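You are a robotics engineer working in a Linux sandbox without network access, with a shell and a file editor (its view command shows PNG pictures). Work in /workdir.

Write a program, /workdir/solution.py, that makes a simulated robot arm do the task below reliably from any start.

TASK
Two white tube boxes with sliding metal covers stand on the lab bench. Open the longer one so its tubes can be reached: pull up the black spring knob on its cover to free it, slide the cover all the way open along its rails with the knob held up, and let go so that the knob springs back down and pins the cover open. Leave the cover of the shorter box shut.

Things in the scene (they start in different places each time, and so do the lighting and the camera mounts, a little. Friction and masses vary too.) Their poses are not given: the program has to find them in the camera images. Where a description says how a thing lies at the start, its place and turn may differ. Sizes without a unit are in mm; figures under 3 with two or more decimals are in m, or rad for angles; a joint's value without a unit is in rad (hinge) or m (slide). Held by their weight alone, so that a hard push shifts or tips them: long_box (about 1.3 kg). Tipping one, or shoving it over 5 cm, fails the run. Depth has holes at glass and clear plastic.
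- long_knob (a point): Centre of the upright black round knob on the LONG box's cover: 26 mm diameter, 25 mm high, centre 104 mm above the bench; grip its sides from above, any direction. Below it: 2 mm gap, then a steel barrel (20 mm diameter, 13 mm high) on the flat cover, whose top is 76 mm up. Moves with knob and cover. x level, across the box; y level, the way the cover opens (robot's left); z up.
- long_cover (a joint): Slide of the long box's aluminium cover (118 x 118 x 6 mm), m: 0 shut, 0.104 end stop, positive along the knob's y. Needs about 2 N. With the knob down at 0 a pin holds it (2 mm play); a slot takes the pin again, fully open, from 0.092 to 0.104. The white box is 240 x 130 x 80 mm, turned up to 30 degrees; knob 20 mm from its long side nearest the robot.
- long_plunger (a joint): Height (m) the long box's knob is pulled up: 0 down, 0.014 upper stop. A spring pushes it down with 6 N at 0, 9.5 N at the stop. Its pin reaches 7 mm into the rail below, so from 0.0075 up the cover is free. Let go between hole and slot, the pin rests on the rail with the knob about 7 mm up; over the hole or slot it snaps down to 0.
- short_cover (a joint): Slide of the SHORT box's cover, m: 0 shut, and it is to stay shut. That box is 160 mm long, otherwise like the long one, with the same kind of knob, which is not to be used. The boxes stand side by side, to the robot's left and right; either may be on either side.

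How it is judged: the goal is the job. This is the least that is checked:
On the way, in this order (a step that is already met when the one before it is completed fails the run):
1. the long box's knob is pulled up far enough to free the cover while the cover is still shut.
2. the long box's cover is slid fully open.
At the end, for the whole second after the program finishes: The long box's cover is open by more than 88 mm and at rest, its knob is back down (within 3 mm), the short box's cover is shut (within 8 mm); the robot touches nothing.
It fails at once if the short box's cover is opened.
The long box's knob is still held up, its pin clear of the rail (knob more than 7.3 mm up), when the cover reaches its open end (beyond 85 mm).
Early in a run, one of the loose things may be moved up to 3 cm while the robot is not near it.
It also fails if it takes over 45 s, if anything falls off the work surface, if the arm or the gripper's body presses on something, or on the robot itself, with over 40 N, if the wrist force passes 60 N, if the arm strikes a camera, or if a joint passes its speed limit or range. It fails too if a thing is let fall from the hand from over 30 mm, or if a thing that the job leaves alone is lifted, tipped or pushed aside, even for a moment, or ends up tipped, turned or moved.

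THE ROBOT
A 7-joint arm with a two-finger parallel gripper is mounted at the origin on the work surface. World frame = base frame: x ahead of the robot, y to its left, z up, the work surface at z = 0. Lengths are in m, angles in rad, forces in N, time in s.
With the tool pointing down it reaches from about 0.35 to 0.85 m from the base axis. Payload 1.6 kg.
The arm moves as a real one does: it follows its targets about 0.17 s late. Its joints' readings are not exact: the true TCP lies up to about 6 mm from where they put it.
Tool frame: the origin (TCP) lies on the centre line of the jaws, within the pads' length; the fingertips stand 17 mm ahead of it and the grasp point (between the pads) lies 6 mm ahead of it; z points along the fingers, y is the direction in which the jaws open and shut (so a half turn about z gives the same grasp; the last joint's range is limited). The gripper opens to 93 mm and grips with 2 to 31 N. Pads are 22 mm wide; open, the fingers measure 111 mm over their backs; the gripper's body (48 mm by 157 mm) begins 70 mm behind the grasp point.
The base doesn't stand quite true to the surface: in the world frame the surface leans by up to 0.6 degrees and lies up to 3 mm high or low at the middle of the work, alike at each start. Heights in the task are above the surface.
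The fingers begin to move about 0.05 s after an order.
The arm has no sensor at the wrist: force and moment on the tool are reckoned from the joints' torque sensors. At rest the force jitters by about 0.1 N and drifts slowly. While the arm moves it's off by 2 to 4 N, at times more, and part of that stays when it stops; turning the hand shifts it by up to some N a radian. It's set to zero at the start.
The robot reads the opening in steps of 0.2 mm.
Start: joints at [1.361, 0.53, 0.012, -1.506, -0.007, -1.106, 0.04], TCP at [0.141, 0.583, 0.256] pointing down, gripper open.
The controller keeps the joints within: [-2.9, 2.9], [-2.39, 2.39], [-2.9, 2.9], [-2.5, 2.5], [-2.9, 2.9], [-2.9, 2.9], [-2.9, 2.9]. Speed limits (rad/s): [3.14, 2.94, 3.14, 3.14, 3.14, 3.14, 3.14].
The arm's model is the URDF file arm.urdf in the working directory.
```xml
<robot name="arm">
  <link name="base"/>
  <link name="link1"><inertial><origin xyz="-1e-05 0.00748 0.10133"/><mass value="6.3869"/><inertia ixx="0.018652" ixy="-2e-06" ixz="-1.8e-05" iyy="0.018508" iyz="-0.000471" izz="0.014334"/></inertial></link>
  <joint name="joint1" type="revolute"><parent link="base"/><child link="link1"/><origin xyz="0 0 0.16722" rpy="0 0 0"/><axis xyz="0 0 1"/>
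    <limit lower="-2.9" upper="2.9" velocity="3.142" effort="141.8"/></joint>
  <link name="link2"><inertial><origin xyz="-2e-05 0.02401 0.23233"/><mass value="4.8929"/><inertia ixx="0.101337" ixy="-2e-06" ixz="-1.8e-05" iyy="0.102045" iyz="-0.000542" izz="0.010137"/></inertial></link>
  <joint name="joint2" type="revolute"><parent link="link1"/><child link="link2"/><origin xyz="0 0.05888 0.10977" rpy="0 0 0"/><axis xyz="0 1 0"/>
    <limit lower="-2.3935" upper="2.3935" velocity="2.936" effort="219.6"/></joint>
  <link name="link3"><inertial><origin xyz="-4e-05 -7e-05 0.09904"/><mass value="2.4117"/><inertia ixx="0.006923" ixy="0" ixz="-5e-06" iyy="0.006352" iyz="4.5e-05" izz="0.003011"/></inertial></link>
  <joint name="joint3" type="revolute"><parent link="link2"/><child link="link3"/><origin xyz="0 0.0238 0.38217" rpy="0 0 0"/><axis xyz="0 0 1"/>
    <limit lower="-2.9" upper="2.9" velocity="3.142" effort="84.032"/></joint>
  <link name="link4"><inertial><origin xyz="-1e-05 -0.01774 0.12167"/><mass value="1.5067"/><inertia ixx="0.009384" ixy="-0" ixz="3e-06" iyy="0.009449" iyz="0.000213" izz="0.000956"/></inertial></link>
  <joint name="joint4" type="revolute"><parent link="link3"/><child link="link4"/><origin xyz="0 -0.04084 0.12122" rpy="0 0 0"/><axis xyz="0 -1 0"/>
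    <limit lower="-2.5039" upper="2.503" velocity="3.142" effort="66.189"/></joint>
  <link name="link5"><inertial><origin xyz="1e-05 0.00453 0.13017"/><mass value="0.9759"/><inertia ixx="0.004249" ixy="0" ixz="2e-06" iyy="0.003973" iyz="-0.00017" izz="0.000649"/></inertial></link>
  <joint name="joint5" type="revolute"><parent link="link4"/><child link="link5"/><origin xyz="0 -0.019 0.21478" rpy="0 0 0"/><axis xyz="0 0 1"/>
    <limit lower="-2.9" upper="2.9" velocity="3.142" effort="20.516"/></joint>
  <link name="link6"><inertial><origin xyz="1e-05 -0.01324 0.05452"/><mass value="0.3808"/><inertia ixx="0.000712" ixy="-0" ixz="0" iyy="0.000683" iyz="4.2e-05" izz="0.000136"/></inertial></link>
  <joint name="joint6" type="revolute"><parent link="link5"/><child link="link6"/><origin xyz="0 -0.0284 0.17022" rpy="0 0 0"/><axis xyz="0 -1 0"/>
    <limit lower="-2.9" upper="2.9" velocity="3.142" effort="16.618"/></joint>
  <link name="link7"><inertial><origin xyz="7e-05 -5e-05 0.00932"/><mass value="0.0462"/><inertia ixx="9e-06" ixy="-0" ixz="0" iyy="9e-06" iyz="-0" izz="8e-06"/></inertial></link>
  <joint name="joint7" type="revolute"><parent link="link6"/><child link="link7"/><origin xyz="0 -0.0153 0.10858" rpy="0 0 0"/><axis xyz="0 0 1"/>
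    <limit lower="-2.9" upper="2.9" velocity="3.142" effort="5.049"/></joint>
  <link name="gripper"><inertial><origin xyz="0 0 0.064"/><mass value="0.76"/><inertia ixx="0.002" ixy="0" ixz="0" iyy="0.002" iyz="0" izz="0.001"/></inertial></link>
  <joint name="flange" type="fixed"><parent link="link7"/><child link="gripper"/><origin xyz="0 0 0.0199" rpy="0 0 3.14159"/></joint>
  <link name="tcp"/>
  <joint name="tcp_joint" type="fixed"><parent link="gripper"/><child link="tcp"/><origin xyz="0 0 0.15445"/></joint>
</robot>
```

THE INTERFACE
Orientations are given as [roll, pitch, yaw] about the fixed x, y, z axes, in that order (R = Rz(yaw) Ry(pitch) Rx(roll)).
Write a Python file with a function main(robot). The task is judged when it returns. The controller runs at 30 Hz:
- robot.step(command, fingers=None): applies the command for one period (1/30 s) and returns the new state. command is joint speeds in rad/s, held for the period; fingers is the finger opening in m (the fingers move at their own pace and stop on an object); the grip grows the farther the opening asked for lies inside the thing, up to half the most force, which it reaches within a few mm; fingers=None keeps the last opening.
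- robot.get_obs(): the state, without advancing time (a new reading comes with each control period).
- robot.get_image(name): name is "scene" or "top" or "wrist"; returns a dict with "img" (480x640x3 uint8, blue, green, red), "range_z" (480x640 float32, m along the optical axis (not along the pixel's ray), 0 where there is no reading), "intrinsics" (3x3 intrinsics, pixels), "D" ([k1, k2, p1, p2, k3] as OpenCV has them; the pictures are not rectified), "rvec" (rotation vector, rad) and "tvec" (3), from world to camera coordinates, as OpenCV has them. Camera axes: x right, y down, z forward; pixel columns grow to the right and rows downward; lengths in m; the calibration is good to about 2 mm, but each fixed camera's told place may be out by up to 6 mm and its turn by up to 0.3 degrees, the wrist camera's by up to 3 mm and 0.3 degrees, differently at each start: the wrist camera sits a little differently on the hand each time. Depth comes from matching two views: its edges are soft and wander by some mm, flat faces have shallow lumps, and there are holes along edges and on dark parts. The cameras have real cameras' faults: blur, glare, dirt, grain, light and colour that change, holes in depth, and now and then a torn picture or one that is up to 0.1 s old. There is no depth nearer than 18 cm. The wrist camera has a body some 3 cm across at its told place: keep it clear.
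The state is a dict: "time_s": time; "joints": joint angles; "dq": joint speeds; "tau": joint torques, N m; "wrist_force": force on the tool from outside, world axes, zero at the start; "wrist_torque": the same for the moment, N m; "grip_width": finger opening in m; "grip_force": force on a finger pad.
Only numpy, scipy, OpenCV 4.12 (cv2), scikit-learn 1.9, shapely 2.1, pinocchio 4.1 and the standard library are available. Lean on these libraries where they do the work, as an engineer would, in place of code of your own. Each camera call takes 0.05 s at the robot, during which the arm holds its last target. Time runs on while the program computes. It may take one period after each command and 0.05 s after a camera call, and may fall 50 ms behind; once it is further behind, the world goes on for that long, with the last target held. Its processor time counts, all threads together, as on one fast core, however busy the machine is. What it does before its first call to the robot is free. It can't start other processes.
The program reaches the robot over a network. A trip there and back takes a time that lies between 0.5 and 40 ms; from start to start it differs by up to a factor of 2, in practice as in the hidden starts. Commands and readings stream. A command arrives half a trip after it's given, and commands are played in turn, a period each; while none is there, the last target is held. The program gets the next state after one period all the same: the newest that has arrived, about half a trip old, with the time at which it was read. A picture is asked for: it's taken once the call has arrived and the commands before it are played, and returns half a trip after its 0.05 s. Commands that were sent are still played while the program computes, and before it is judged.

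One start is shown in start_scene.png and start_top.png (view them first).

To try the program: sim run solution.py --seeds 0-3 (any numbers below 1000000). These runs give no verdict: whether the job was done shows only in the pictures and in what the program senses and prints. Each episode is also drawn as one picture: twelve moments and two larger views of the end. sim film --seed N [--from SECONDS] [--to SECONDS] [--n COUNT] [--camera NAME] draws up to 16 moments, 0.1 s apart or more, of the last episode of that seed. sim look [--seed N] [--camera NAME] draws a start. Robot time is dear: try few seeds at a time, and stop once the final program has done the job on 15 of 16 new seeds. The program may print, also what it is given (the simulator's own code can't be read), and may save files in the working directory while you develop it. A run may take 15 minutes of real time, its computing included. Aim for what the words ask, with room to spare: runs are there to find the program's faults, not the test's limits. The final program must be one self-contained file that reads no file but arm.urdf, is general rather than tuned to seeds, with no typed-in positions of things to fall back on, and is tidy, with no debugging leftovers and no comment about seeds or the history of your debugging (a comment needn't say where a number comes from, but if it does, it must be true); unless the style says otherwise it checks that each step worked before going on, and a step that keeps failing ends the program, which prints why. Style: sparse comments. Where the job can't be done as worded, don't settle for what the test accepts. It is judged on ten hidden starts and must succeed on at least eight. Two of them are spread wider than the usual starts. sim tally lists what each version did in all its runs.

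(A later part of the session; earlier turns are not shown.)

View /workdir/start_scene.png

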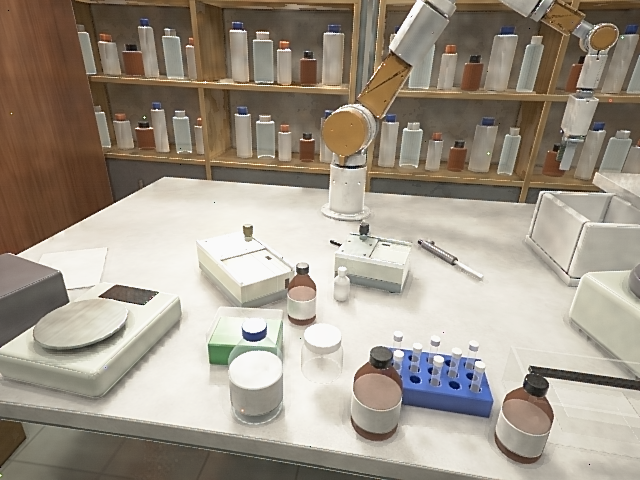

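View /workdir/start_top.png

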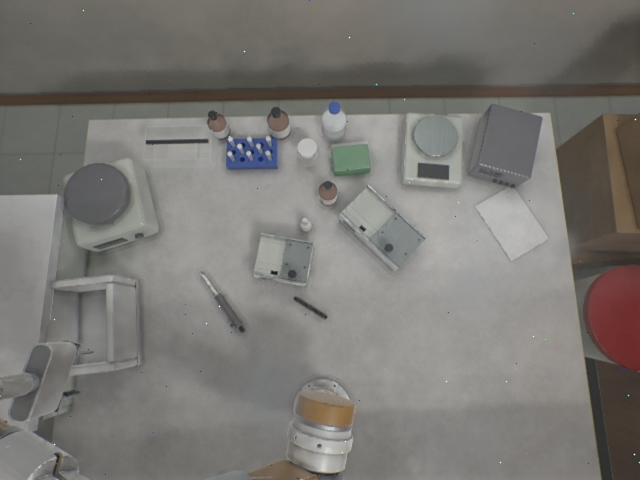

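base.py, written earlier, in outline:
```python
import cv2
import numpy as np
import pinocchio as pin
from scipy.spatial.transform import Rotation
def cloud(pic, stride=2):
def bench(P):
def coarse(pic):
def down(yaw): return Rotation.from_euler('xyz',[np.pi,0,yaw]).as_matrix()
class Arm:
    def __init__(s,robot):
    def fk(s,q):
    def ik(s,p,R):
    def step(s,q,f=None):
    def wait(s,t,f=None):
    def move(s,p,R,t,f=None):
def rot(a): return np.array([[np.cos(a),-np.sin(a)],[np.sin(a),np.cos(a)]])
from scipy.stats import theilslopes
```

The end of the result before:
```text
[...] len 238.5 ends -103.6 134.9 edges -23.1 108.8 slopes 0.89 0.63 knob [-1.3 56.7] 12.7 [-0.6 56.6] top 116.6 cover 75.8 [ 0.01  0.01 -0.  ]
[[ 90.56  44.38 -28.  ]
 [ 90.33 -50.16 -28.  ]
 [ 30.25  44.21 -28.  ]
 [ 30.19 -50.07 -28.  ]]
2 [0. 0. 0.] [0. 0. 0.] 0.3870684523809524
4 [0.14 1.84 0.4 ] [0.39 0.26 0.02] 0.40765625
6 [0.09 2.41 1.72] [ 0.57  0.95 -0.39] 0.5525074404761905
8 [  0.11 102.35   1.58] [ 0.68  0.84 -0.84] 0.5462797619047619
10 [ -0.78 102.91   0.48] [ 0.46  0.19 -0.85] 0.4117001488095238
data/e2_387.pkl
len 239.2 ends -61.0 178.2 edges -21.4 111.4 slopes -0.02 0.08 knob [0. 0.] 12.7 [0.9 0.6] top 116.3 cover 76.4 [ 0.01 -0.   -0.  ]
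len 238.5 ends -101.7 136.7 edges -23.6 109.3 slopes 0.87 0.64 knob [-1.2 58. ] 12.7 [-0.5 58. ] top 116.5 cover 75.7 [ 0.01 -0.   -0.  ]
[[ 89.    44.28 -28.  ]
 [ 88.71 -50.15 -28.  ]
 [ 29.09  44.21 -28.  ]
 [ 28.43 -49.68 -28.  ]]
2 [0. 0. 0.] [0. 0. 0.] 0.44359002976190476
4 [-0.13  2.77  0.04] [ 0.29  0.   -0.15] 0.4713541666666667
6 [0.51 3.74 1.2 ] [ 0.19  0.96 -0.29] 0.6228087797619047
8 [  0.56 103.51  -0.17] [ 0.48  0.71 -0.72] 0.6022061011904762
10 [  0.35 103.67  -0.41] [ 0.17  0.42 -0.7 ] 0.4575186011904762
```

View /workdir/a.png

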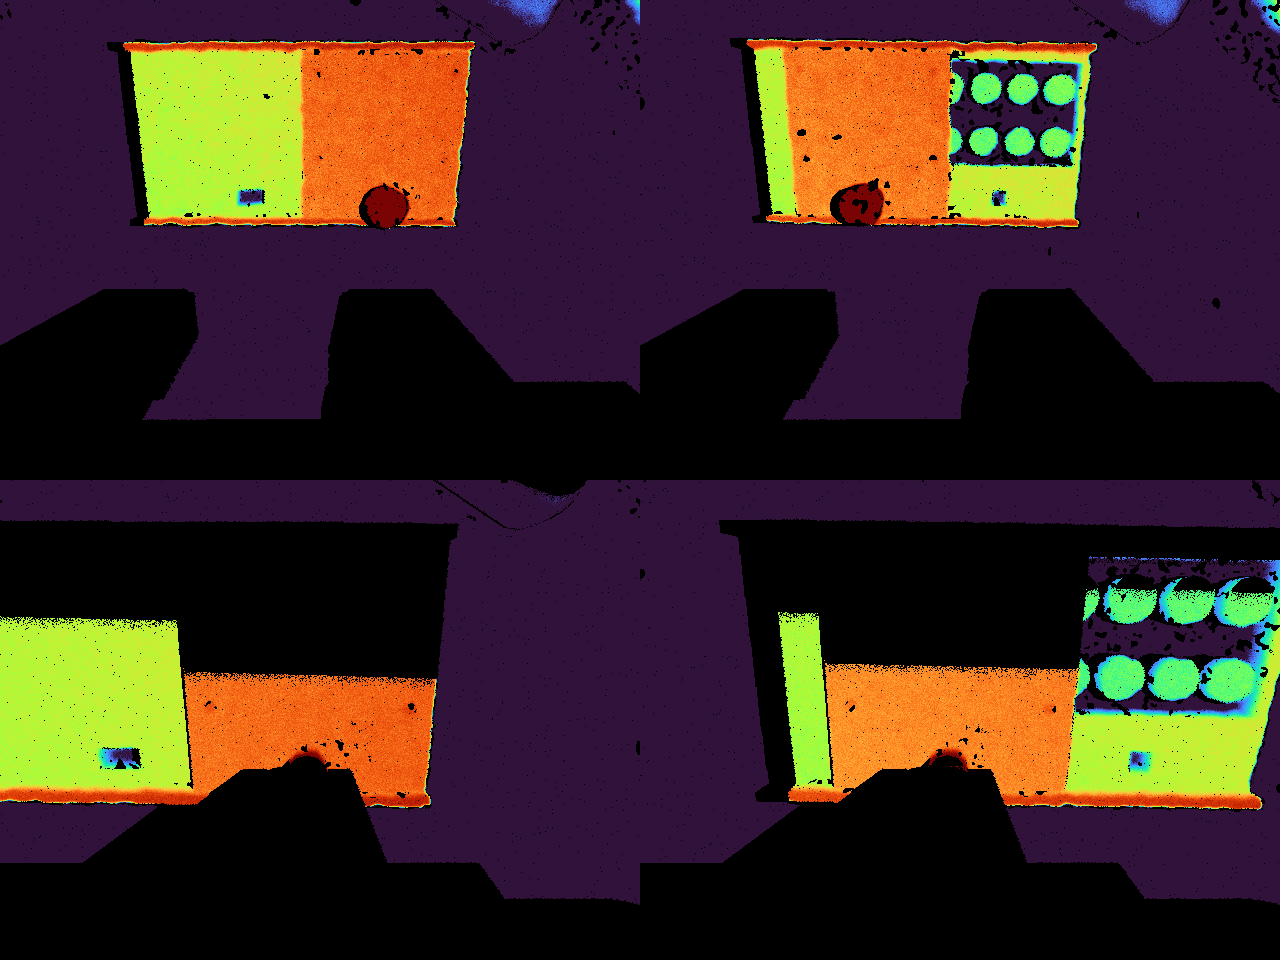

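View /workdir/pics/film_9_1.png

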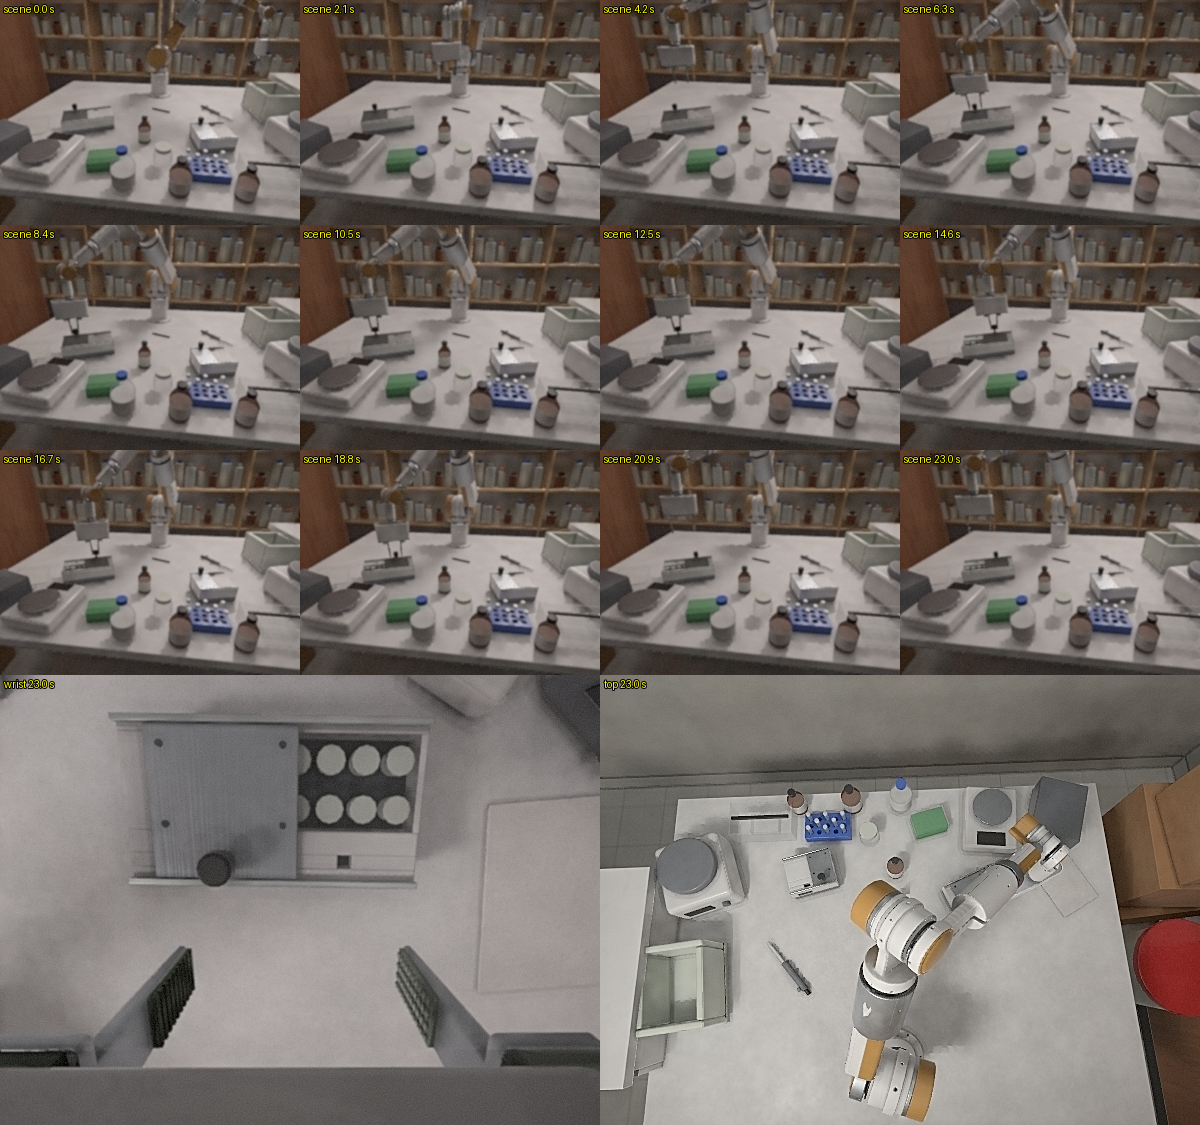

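```bash
cd /workdir; cat base.py > e3.py; cat >> e3.py <<'E'
import pickle,time
def main(robot):
    a=Arm(robot);pics=[]
    def snap(n='wrist'):
        p=robot.get_image(n);p['obs']=robot.get_obs();pics.append(p);return p
    s,yaw,ctr,k,_,c=coarse(snap('top'));R=down(yaw);print(s,yaw,k)
    a.move(np.r_[k[:2]+rot(yaw)@[-.025,.04],.24],R,3.);a.wait(.6)
    k,yaw,c=fine(snap(),k,yaw)
    z=np.r_[-c[:2],1];z/=np.linalg.norm(z);y=np.r_[rot(yaw)[:,1],0];y-=z*(y@z);y/=np.linalg.norm(y);x=np.cross(y,z)
    sg=1 if np.arctan2(k[1],k[0])>yaw else -1
    R=np.c_[sg*y,sg*x,-z];print(sg)
    a.move(k+z*.075-sg*y*.01,R,2);a.wait(.5);P=cloud(snap(),1)
    l=(P-k)@np.c_[x,y,z];K=(l[:,2]>.009)&(l[:,2]<.02)&(np.linalg.norm(l[:,:2],axis=1)<.03)
    cc,r=cv2.minEnclosingCircle((l[K,:2]*1000).astype(np.float32));print(cc,r,np.median(l[K,2]))
    k=k+(x*cc[0]+y*cc[1])/1e3
    g=k+z*.004
    a.move(g+z*.045,R,.7,.045);a.move(g,R,1.2);a.wait(.5);snap()
    a.wait(.3,.038);f0=np.mean(a.log[-6:],0)[7:10];w=.038
    while w>.024:
        w-=.0004;a.step(a.q,w);f=(a.obs['wrist_force']-f0)@x
        if abs(f)>.7:break
    off=np.sign(f)*(a.obs['grip_width']-.026)/2;print('touch',f,a.obs['grip_width'],off)
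    g=g+x*off;a.move(g,R,.4,a.obs['grip_width']+.001);a.wait(.3)
    a.wait(.8,.01);snap()
    a.move(g+z*.011,R,1.5);a.wait(.6);snap()
    a.move(g+z*.011+y*.104,R,4);a.wait(.6);snap()
    a.move(g+z*.003+y*.104,R,1.5);a.wait(.5);snap();a.wait(.6,.05)
    a.move(g+y*.104+z*.08,R,1);a.move(np.r_[k[:2]+rot(yaw)@[-.025,.04],.24],down(yaw),2,.093);a.wait(.5);snap()
    pickle.dump((pics,np.array(a.log),yaw,k,c),open('data/e3_%d.pkl'%(1000*abs(k[1])),'wb'))
E
sim run e3.py --seeds 0-1
sed -e 's/e2/e3/; s/(2,4,6)/(2,4,5)/; s/(8,10,11)/(6,7,8)/; s/170:540:7/215:600:8/' v3.py > v5.py; python v5.py
cat > v6.py <<'E'
from base import *
import pickle,glob,sys
np.set_printoptions(linewidth=200,suppress=True,precision=2)
for f in sorted(glob.glob('data/e[23]*')):
    p,log,yaw,k,c=pickle.load(open(f,'rb'));print(f);fine(p[1],k,yaw);fine(p[-1],k+np.r_[rot(yaw)@[0,.045],0],yaw)
    for i,s in ([(1,0),(6,0),(8,.1)] if 'e2' in f else [(1,0),(2,0),(5,0),(6,.104)]):
        P=cloud(p[i],1);c=bench(P);l=(P[:,:2]-k[:2])@rot(yaw)-[0,s];h=P[:,2]-P[:,:2]@c[:2]-c[2]
        zc=P@cv2.Rodrigues(p[i]['rvec'])[0][2]+p[i]['tvec'][2]
        m=(abs(h-.077)<.004)&(l[:,0]>-.008)&(l[:,0]<.09)&(abs(l[:,1])<.052)&(zc>.182)&(np.linalg.norm(l,axis=1)>.018)
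        A=np.c_[l[m],np.ones(m.sum())];w=np.linalg.lstsq(A,h[m],rcond=None)[0];w2=np.linalg.lstsq(A,P[m,2],rcond=None)[0]
        print(i,m.sum(),np.degrees(w[:2]),'h %.1f z %.1f'%(w[2]*1e3,w2[2]*1e3),l[m].mean(0)*1e3)
E
python v6.py
```

View /workdir/a.png

```text
seed 0: ran (26.09 s, 0.23 s of it while the program computed)
  peaks (forces smoothed over 0.04 s; joint_speed as a share of its limit): {'wrist_N': 9.69, 'joint_speed': 0.44}
  printed:
    0.9180233 -0.5759586531581288 [0.50337018 0.13566807 0.11621959]
    len 239.6 ends -58.7 180.9 edges -24.0 107.9 slopes -0.74 -0.45 knob [-2.7  1.5] 12.3 [-2.2  1.8] top 116.5 cover 76.5 [ 0.0096  0.0071 -0.0022]
    1
    (1.1047998666763306, -3.833526611328125) 12.723093032836914 0.012410193036542026
    touch 1.9357188794463596 0.026937000000000003 0.0004685000000000019
seed 1: ran (25.56 s, 0.23 s of it while the program computed)
  peaks (forces smoothed over 0.04 s; joint_speed as a share of its limit): {'wrist_N': 9.72, 'joint_speed': 0.49}
  printed:
    0.9086364 0.4188790204786391 [ 0.51607662 -0.3781629   0.10930863]
    len 239.1 ends -70.1 169.0 edges -23.6 109.2 slopes -0.26 -0.12 knob [-2.3 -9.3] 12.7 [-1.4 -8.7] top 116.3 cover 76.4 [ 0.0102 -0.0046 -0.0001]
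    -1
    (4.197246074676514, -3.045391798019409) 12.732271194458008 0.011597990945649457
    touch -1.6313417735350186 0.033288 -0.0036439999999999997
seed 0 drawn, picture: /workdir/pics/film_11_0.png
seed 1 drawn, picture: /workdir/pics/film_11_1.png
2 run
data/e3_134.pkl
7.6 [-0.2 -0.4 39.6] [ 0.3  0.1 47.1] [ 0.9  1.4 -0.3] [ 2.2 -1.7 -0.8] 44.9 0.0
7.8 [-0.1 -0.2 21.8] [ 0.2 -0.  33. ] [ 1.2  1.6 -0.2] [ 2.8 -2.2 -1. ] 44.9 0.0
8.1 [-0.  -0.1  7.4] [ 0.1 -0.  15.4] [1.  1.4 0. ] [ 2.4 -1.8 -0.8] 44.9 0.0
8.4 [-0. -0.  4.] [0.2 0.2 5.8] [0.3 0.1 0.8] [ 0.2 -0.4 -0.1] 44.9 0.0
8.7 [-0. -0.  4.] [0.4 0.4 4.9] [0.7 0.  0.8] [ 0.2 -0.4 -0.1] 44.9 0.0
9.0 [-0. -0.  4.] [0.3 0.3 4.6] [0.5 0.  0.9] [ 0.2 -0.5 -0.1] 44.9 0.0
9.2 [-0. -0.  4.] [0.3 0.3 4.6] [ 0.4 -0.   0.9] [ 0.  -0.5 -0. ] 38.1 0.0
9.5 [-0. -0.  4.] [0.3 0.3 4.5] [ 0.4 -0.1  0.8] [ 0.1 -0.5 -0.1] 35.7 0.0
9.8 [-0. -0.  4.] [0.3 0.3 4.5] [ 0.3 -0.1  1.1] [-0.  -0.5 -0. ] 32.6 0.0
10.0 [-0. -0.  4.] [0.3 0.3 4.5] [ 0.6 -0.   0.9] [-0.1 -0.4 -0. ] 29.3 0.0
10.3 [-0. -0.  4.] [0.6 0.3 4.5] [ 1.  -0.6  0.9] [-0.8 -1.4 -0.1] 26.9 0.2
10.6 [ 0.4 -0.   4. ] [0.5 0.2 4.5] [ 0.7 -0.3  0.9] [-0.2 -0.7  0. ] 28.0 0.0
10.8 [ 0.5 -0.   4. ] [ 0.5 -0.   4.3] [ 0.7 -0.1  1.2] [-0.  -0.7 -0.1] 28.0 0.0
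11.1 [ 0.5 -0.   4. ] [ 1.  -0.   4.4] [ 1.9 -0.2 -0.2] [-0.2 -2.3 -0.2] 25.4 15.5
11.4 [ 0.5 -0.   4. ] [1.  0.  4.4] [ 1.9 -0.2 -1.6] [-0.3 -2.8 -0.1] 25.4 15.5
11.6 [ 0.5 -0.   4. ] [1.  0.  4.4] [ 2.1 -0.3 -2.1] [-0.3 -3.1 -0.1] 25.4 15.5
11.9 [ 0.5 -0.   4.1] [1.  0.  4.4] [ 2.4 -0.1 -3.1] [-0.2 -3.5 -0.1] 25.4 15.5
12.2 [ 0.4 -0.1  5.6] [1.  0.  4.5] [ 3.3  0.4 -6.1] [ 0.5 -5.8 -0.2] 25.4 15.5
12.5 [ 0.4 -0.1  8.8] [0.7 0.  7.1] [ 3.2  0.5 -6.8] [ 0.7 -5.3 -0.4] 25.4 15.5
12.8 [ 0.4 -0.1 12.3] [ 0.4  0.  10.6] [ 2.2  0.8 -8.1] [ 1.5 -3.8 -0.9] 25.4 15.5
13.0 [ 0.4 -0.2 14.5] [ 0.1  0.1 13.7] [ 2.2  1.2 -9. ] [ 1.5 -3.1 -1.1] 25.4 15.5
13.3 [ 0.4 -0.2 15. ] [ 0.5  0.2 15.2] [ 1.9  0.8 -9.2] [ 1.4 -2.5 -0.8] 25.4 15.5
13.6 [ 0.4 -0.2 15. ] [ 0.6  0.2 15.4] [ 1.5  1.  -9.3] [ 1.4 -1.5 -0.6] 25.4 15.5
13.8 [ 0.4 -0.2 15. ] [ 0.6  0.2 15.5] [ 1.7  1.  -9.3] [ 1.2 -1.7 -0.6] 25.4 15.5
14.1 [ 0.4 -0.  15. ] [ 0.7  0.2 15.5] [ 1.5  1.  -9.3] [ 1.2 -1.3 -0.5] 25.4 15.5
14.4 [ 0.4  1.2 15. ] [ 0.7  0.4 15.7] [ 1.2  0.1 -8.9] [-0.4 -0.7 -0.5] 25.4 15.5
14.7 [ 0.4  4.6 15.1] [ 0.6  2.1 15.9] [ 0.5 -1.6 -8.2] [-3.6  0.6 -0.5] 25.4 15.5
14.9 [ 0.4 10.6 15.1] [ 0.8  6.3 15.6] [ 0.5 -2.  -8.7] [-4.5  0.9 -0.5] 25.4 15.5
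15.2 [ 0.4 19.2 15.2] [ 0.7 14.1 15.7] [-0.1 -3.1 -7.8] [-6.   2.2 -0.3] 25.4 15.5
15.5 [ 0.4 29.9 15.3] [ 0.7 23.7 15.8] [-0.2 -3.  -9.2] [-6.2  2.2 -0.3] 25.4 15.5
15.7 [ 0.4 42.1 15.5] [ 0.7 35.1 15.9] [ 1.3 -1.4 -9.4] [-3.3 -0.6 -1.4] 25.4 15.5
16.0 [ 0.4 55.1 15.6] [ 0.7 47.7 16. ] [-0.4 -1.1 -9.7] [-2.7  2.6 -1.5] 25.4 15.5
16.3 [ 0.4 67.8 15.8] [ 0.7 60.6 16.2] [ 0.  -1.8 -9.1] [-3.   2.2 -1.4] 25.4 15.5
16.5 [ 0.4 79.4 15.9] [ 0.8 72.9 16.4] [  0.5  -1.6 -10. ] [-2.9  0.4 -1.6] 25.4 15.5
16.8 [ 0.4 89.1 16. ] [ 0.8 83.8 16.5] [  0.4  -1.3 -10.9] [-3.   0.2 -1.4] 25.4 15.5
17.1 [ 0.4 96.4 16.1] [ 0.8 92.5 16.6] [ 1.3 -1.7 -9.9] [-3.2 -0.9 -1.4] 25.4 15.5
17.3 [  0.4 101.1  16.1] [ 0.8 98.8 16.7] [  1.4  -2.  -10.3] [-4.  -1.6 -1.2] 25.4 15.5
17.6 [  0.4 103.3  16.2] [  0.7 102.4  16.8] [  1.7  -3.4 -11.4] [-6.1 -2.3 -0.7] 25.4 15.5
17.9 [  0.4 103.8  16.2] [  0.7 103.9  16.8] [  1.2  -3.1 -11.2] [-5.7 -1.4 -0.7] 25.4 15.5
18.1 [  0.4 103.8  16.2] [  0.7 104.1  16.8] [  1.3  -2.8 -10.9] [-5.4 -1.8 -0.9] 25.4 15.5
18.4 [  0.4 103.8  16.2] [  0.7 104.1  16.8] [  1.5  -2.8 -11.2] [-5.6 -2.  -0.7] 25.4 15.5
18.7 [  0.4 103.8  16.1] [  0.7 104.2  16.8] [  1.3  -2.9 -11. ] [-5.6 -1.9 -0.8] 25.4 15.5
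19.0 [  0.4 103.8  15.2] [  0.6 104.2  16.6] [  1.5  -2.7 -10.8] [-5.2 -2.3 -0.8] 25.4 15.5
19.2 [  0.4 103.9  13. ] [  0.8 104.6  15.3] [  0.7  -2.7 -10. ] [-5.3 -0.4 -1.1] 25.4 15.5
19.5 [  0.4 103.9  10.4] [  0.7 104.6  12.7] [ 0.4 -1.8 -9.1] [-3.7 -0.2 -1.4] 25.4 15.5
19.8 [  0.4 103.9   8.6] [  0.5 104.6  10.3] [ 0.5 -0.8 -7.8] [-2.2  0.2 -1.5] 25.4 15.5
20.1 [  0.4 103.9   8.2] [  0.5 104.6   9.1] [ 0.2 -0.9 -7.7] [-1.6  0.3 -1.6] 25.4 15.5
20.3 [  0.4 103.9   8.2] [  0.5 104.6   8.9] [ 0.1 -0.3 -7.2] [-0.7  0.6 -1.6] 25.4 15.5
20.6 [  0.4 103.9   8.2] [  0.6 104.6   8.8] [-0.2  0.5 -7.4] [ 0.5  0.8 -1.6] 25.4 15.5
data/e3_388.pkl
7.6 [-0.3  0.3 39.6] [ 0.6 -0.6 47.7] [-3.   4.8  1.1] [ 0.5  0.9 -3.6] 44.9 0.0
7.8 [-0.2  0.2 21.8] [ 0.2 -0.1 33.2] [-1.7  4.7  1.3] [ 0.1  0.8 -2.5] 44.9 0.0
8.1 [-0.1  0.1  7.4] [ 0.1 -0.1 15.5] [-1.9  4.3  1.8] [-0.3  0.9 -2.5] 44.9 0.0
8.4 [-0.  0.  4.] [ 0.1 -0.2  5.9] [-1.9  4.6  1.5] [-0.2  0.9 -2.7] 44.9 0.0
8.7 [-0.  0.  4.] [ 0.3 -0.4  5. ] [-2.2  4.8  1.3] [ 0.   0.9 -2.9] 44.9 0.0
9.0 [-0.  0.  4.] [ 0.2 -0.3  4.7] [-2.2  4.8  1.6] [ 0.1  0.9 -3.1] 44.9 0.0
9.2 [-0.  0.  4.] [ 0.2 -0.3  4.7] [-2.2  5.   1.5] [ 0.1  1.  -3. ] 38.1 0.0
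9.5 [-0.  0.  4.] [ 0.2 -0.3  4.6] [-2.2  5.   1.4] [ 0.   0.9 -3. ] 35.7 0.0
9.8 [-0.2  0.   4. ] [-0.1 -0.3  4.5] [-2.1  4.9  1.7] [-0.1  0.9 -3.2] 33.3 0.0
10.0 [-3.5  0.   4. ] [-1.3 -0.2  4. ] [-2.4  4.9  1.3] [ 0.2  0.9 -3.2] 34.4 0.0
10.3 [-3.7  0.   4. ] [-3.3 -0.2  4.4] [-1.9  4.5  1. ] [ 0.2  0.7 -2.6] 34.4 0.0
10.6 [-3.7  0.   4. ] [-3.6 -0.2  4.5] [-2.2  4.7  1.8] [ 0.6  0.8 -2.5] 25.4 15.5
10.8 [-3.7  0.   4. ] [-3.6 -0.2  4.5] [-2.6  4.2  0.6] [ 0.3  1.9 -2.5] 25.4 15.5
11.1 [-3.7  0.   4. ] [-3.6 -0.2  4.5] [-2.5  4.4  1. ] [ 0.4  1.9 -2.4] 25.4 15.5
11.4 [-3.7  0.   4.1] [-3.6 -0.2  4.5] [-2.6  4.5  0.9] [ 0.3  1.9 -2.4] 25.4 15.5
11.7 [-3.7  0.   5.6] [-3.6 -0.2  4.6] [-2.6  3.5 -3.7] [-0.8  2.  -2.4] 25.4 15.5
11.9 [-3.7  0.1  8.8] [-3.7  0.4  6.2] [-1.6  2.4 -6.7] [-2.  -0.6 -2.3] 25.4 15.5
12.2 [-3.7  0.1 12.3] [-3.6  0.4 10.4] [-1.6  3.7 -7.9] [ 0.6  0.1 -2.4] 25.4 15.5
12.5 [-3.8  0.1 14.5] [-3.4  0.4 13.6] [-2.1  4.9 -7.9] [ 1.9  0.2 -2.8] 25.4 15.5
12.8 [-3.8  0.1 15. ] [-3.4  0.3 15.1] [-2.   6.1 -7.9] [ 2.8  0.1 -3.1] 25.4 15.5
13.0 [-3.8  0.1 15. ] [-3.4  0.  15.5] [-1.7  5.9 -8.1] [ 3.  -0.2 -3. ] 25.4 15.5
13.3 [-3.8  0.1 15. ] [-3.4 -0.  15.6] [-1.5  6.1 -8. ] [ 3.  -0.4 -3.1] 25.4 15.5
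13.6 [-3.8  0.2 15. ] [-3.4 -0.1 15.6] [-1.4  6.  -8.1] [ 2.9 -0.4 -3. ] 25.4 15.5
13.9 [-3.8  1.5 15. ] [-3.3 -0.2 15.9] [-1.5  6.2 -8.3] [ 3.5 -0.2 -3. ] 25.4 15.5
14.1 [-3.8  4.9 14.9] [-4.1  1.3 16.2] [-2.5  3.8 -7.6] [-1.6  1.6 -3.8] 25.4 15.5
14.4 [-3.8 10.9 14.9] [-3.9  6.3 15.8] [-3.1  3.2 -7.9] [-2.9  2.6 -4.5] 25.4 15.5
14.7 [-3.8 19.5 14.8] [-3.7 13.8 15.5] [-2.4  3.3 -8.7] [-2.3  2.7 -3.9] 25.4 15.5
14.9 [-3.8 30.2 14.7] [-3.5 23.4 15.4] [-2.8  4.  -8.6] [-2.1  2.7 -4.3] 25.4 15.5
15.2 [-3.8 42.4 14.6] [-3.4 34.8 15.3] [-2.9  2.2 -9.1] [-2.   2.5 -4.3] 25.4 15.5
15.5 [-3.8 55.4 14.5] [-3.3 47.4 15.2] [-2.1  1.9 -9.2] [-2.   1.7 -3.9] 25.4 15.5
15.7 [-3.8 68.1 14.4] [-3.3 60.3 15.1] [-2.5  3.  -9.9] [-1.2  0.7 -4.8] 25.4 15.5
16.0 [-3.7 79.7 14.3] [-3.2 72.6 15. ] [-2.9  2.9 -9.4] [-1.6 -0.  -5.4] 25.4 15.5
16.3 [-3.7 89.4 14.2] [-3.2 83.5 14.9] [-1.9  3.2 -9.2] [-1.8 -1.2 -5.1] 25.4 15.5
16.5 [-3.7 96.7 14.2] [-3.2 92.2 14.8] [-1.3  3.  -8.9] [-1.9 -2.5 -4.9] 25.4 15.5
16.8 [ -3.7 101.4  14.1] [-3.3 98.4 14.7] [-1.6  3.  -8.6] [-2.2 -2.6 -5.2] 25.4 15.5
17.1 [ -3.7 103.6  14.1] [ -3.4 102.1  14.7] [-1.2  2.8 -8.8] [-2.1 -3.  -4.9] 25.4 15.5
17.3 [ -3.7 104.1  14.1] [ -3.4 103.5  14.7] [-0.9  3.3 -8.8] [-1.9 -3.4 -4.8] 25.4 15.5
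17.6 [ -3.7 104.1  14.1] [ -3.4 103.8  14.7] [-0.6  3.5 -8.4] [-1.9 -3.9 -4.7] 25.4 15.5
17.9 [ -3.7 104.1  14.1] [ -3.5 103.8  14.6] [-0.9  3.5 -8.4] [-1.9 -3.4 -4.6] 25.4 15.5
18.2 [ -3.7 104.1  14.1] [ -3.5 103.8  14.6] [-0.7  3.6 -8.2] [-1.9 -3.4 -4.6] 25.4 15.5
18.5 [ -3.7 104.1  13.1] [ -3.6 103.8  14.6] [-0.9  3.9 -8. ] [-1.2 -3.4 -4.6] 25.4 15.5
18.7 [ -3.7 104.1  10.9] [ -3.6 103.8  13.5] [-1.7  3.9 -8. ] [-1.  -1.6 -4.5] 25.4 15.5
19.0 [ -3.7 104.1   8.3] [ -3.6 103.8  10.6] [-1.9  3.1 -6.9] [-1.6 -0.7 -4.3] 25.4 15.5
19.3 [ -3.7 104.1   6.6] [ -3.6 103.8   8.1] [-2.4  3.  -6.3] [-1.2 -0.3 -4.1] 25.4 15.5
19.5 [ -3.7 104.1   6.1] [ -3.6 103.8   6.9] [-2.4  2.8 -6.4] [-0.7  0.1 -3.8] 25.4 15.5
19.8 [ -3.7 104.1   6.1] [ -3.6 103.8   6.7] [-2.7  3.2 -6.4] [-0.6  0.7 -4. ] 25.4 15.5
20.1 [ -3.7 104.1   6.1] [ -3.6 103.8   6.6] [-3.1  3.4 -6.1] [-0.6  1.1 -4. ] 25.4 15.5
20.4 [ -3.7 104.1   6.1] [ -3.5 103.7   6.7] [-3.   3.5  0.6] [ 0.5  0.9 -3.2] 49.3 0.0
20.6 [ -3.7 104.1   6.1] [ -3.5 103.7   6.7] [-2.7  3.6  0.5] [ 0.4  0.9 -3.2] 49.9 0.0
data/e2_138.pkl
len 239.5 ends -60.6 178.9 edges -21.1 110.8 slopes -0.17 0.14 knob [ 0. -0.] 12.3 [0.6 0.3] top 116.5 cover 76.5 [ 0.01  0.01 -0.  ]
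len 238.5 ends -103.6 134.9 edges -23.1 108.8 slopes 0.89 0.63 knob [-1.3 56.7] 12.7 [-0.6 56.6] top 116.6 cover 75.8 [ 0.01  0.01 -0.  ]
1 16862 [-0.02 -0.04] h 76.6 z 80.2 [45.63  1.06]
6 12567 [-1.13 -0.03] h 77.9 z 81.7 [15.89 -3.43]
8 12376 [-0.8   0.03] h 77.4 z 81.4 [16.57 -1.67]
data/e2_387.pkl
len 239.2 ends -61.0 178.2 edges -21.4 111.4 slopes -0.02 0.08 knob [0. 0.] 12.7 [0.9 0.6] top 116.3 cover 76.4 [ 0.01 -0.   -0.  ]
len 238.5 ends -101.7 136.7 edges -23.6 109.3 slopes 0.87 0.64 knob [-1.2 58. ] 12.7 [-0.5 58. ] top 116.5 cover 75.7 [ 0.01 -0.   -0.  ]
1 17891 [-0.04  0.02] h 76.5 z 83.4 [46.47  0.21]
6 15155 [-0.52  0.09] h 76.9 z 83.7 [17.98 -0.11]
8 16933 [-0.34  0.  ] h 76.7 z 82.2 [20.3  -0.12]
data/e3_134.pkl
len 239.5 ends -56.8 182.7 edges -22.1 109.7 slopes -0.12 0.14 knob [-1.1  3.8] 12.3 [-0.5  4.2] top 116.5 cover 76.5 [ 0.01  0.01 -0.  ]
len 238.2 ends -100.1 138.2 edges -23.8 108.8 slopes 1.19 0.38 knob [-1.7 62.4] 12.9 [-1.2 62. ] top 116.5 cover 75.4 [ 0.01  0.01 -0.  ]
1 16984 [-0.   -0.03] h 76.5 z 80.1 [45.49  0.87]
2 19477 [-0.01  0.02] h 76.6 z 80.6 [43.33  8.29]
5 22603 [-0.11 -0.25] h 77.2 z 81.1 [52.94  0.39]
6 24205 [-0.14 -0.1 ] h 76.8 z 80.8 [51.65  3.9 ]
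data/e3_388.pkl
len 239.2 ends -58.0 181.2 edges -25.4 107.2 slopes -0.03 0.08 knob [-4.2  3. ] 12.7 [-3.3  3.7] top 116.3 cover 76.4 [ 0.01 -0.   -0.  ]
len 238.1 ends -100.8 137.3 edges -27.7 105.0 slopes 0.60 0.61 knob [-5.1 61. ] 12.7 [-5.2 61.5] top 116.4 cover 75.4 [ 0.01 -0.   -0.  ]
1 18214 [-0.04  0.02] h 76.4 z 83.5 [46.29  0.03]
2 21120 [0.   0.04] h 76.5 z 83.1 [44.95 -4.65]
5 18882 [-0.21  0.18] h 76.9 z 83.3 [ 51.3  -11.49]
6 19277 [-0.06  0.19] h 76.6 z 82.0 [ 50.78 -12.12]
```

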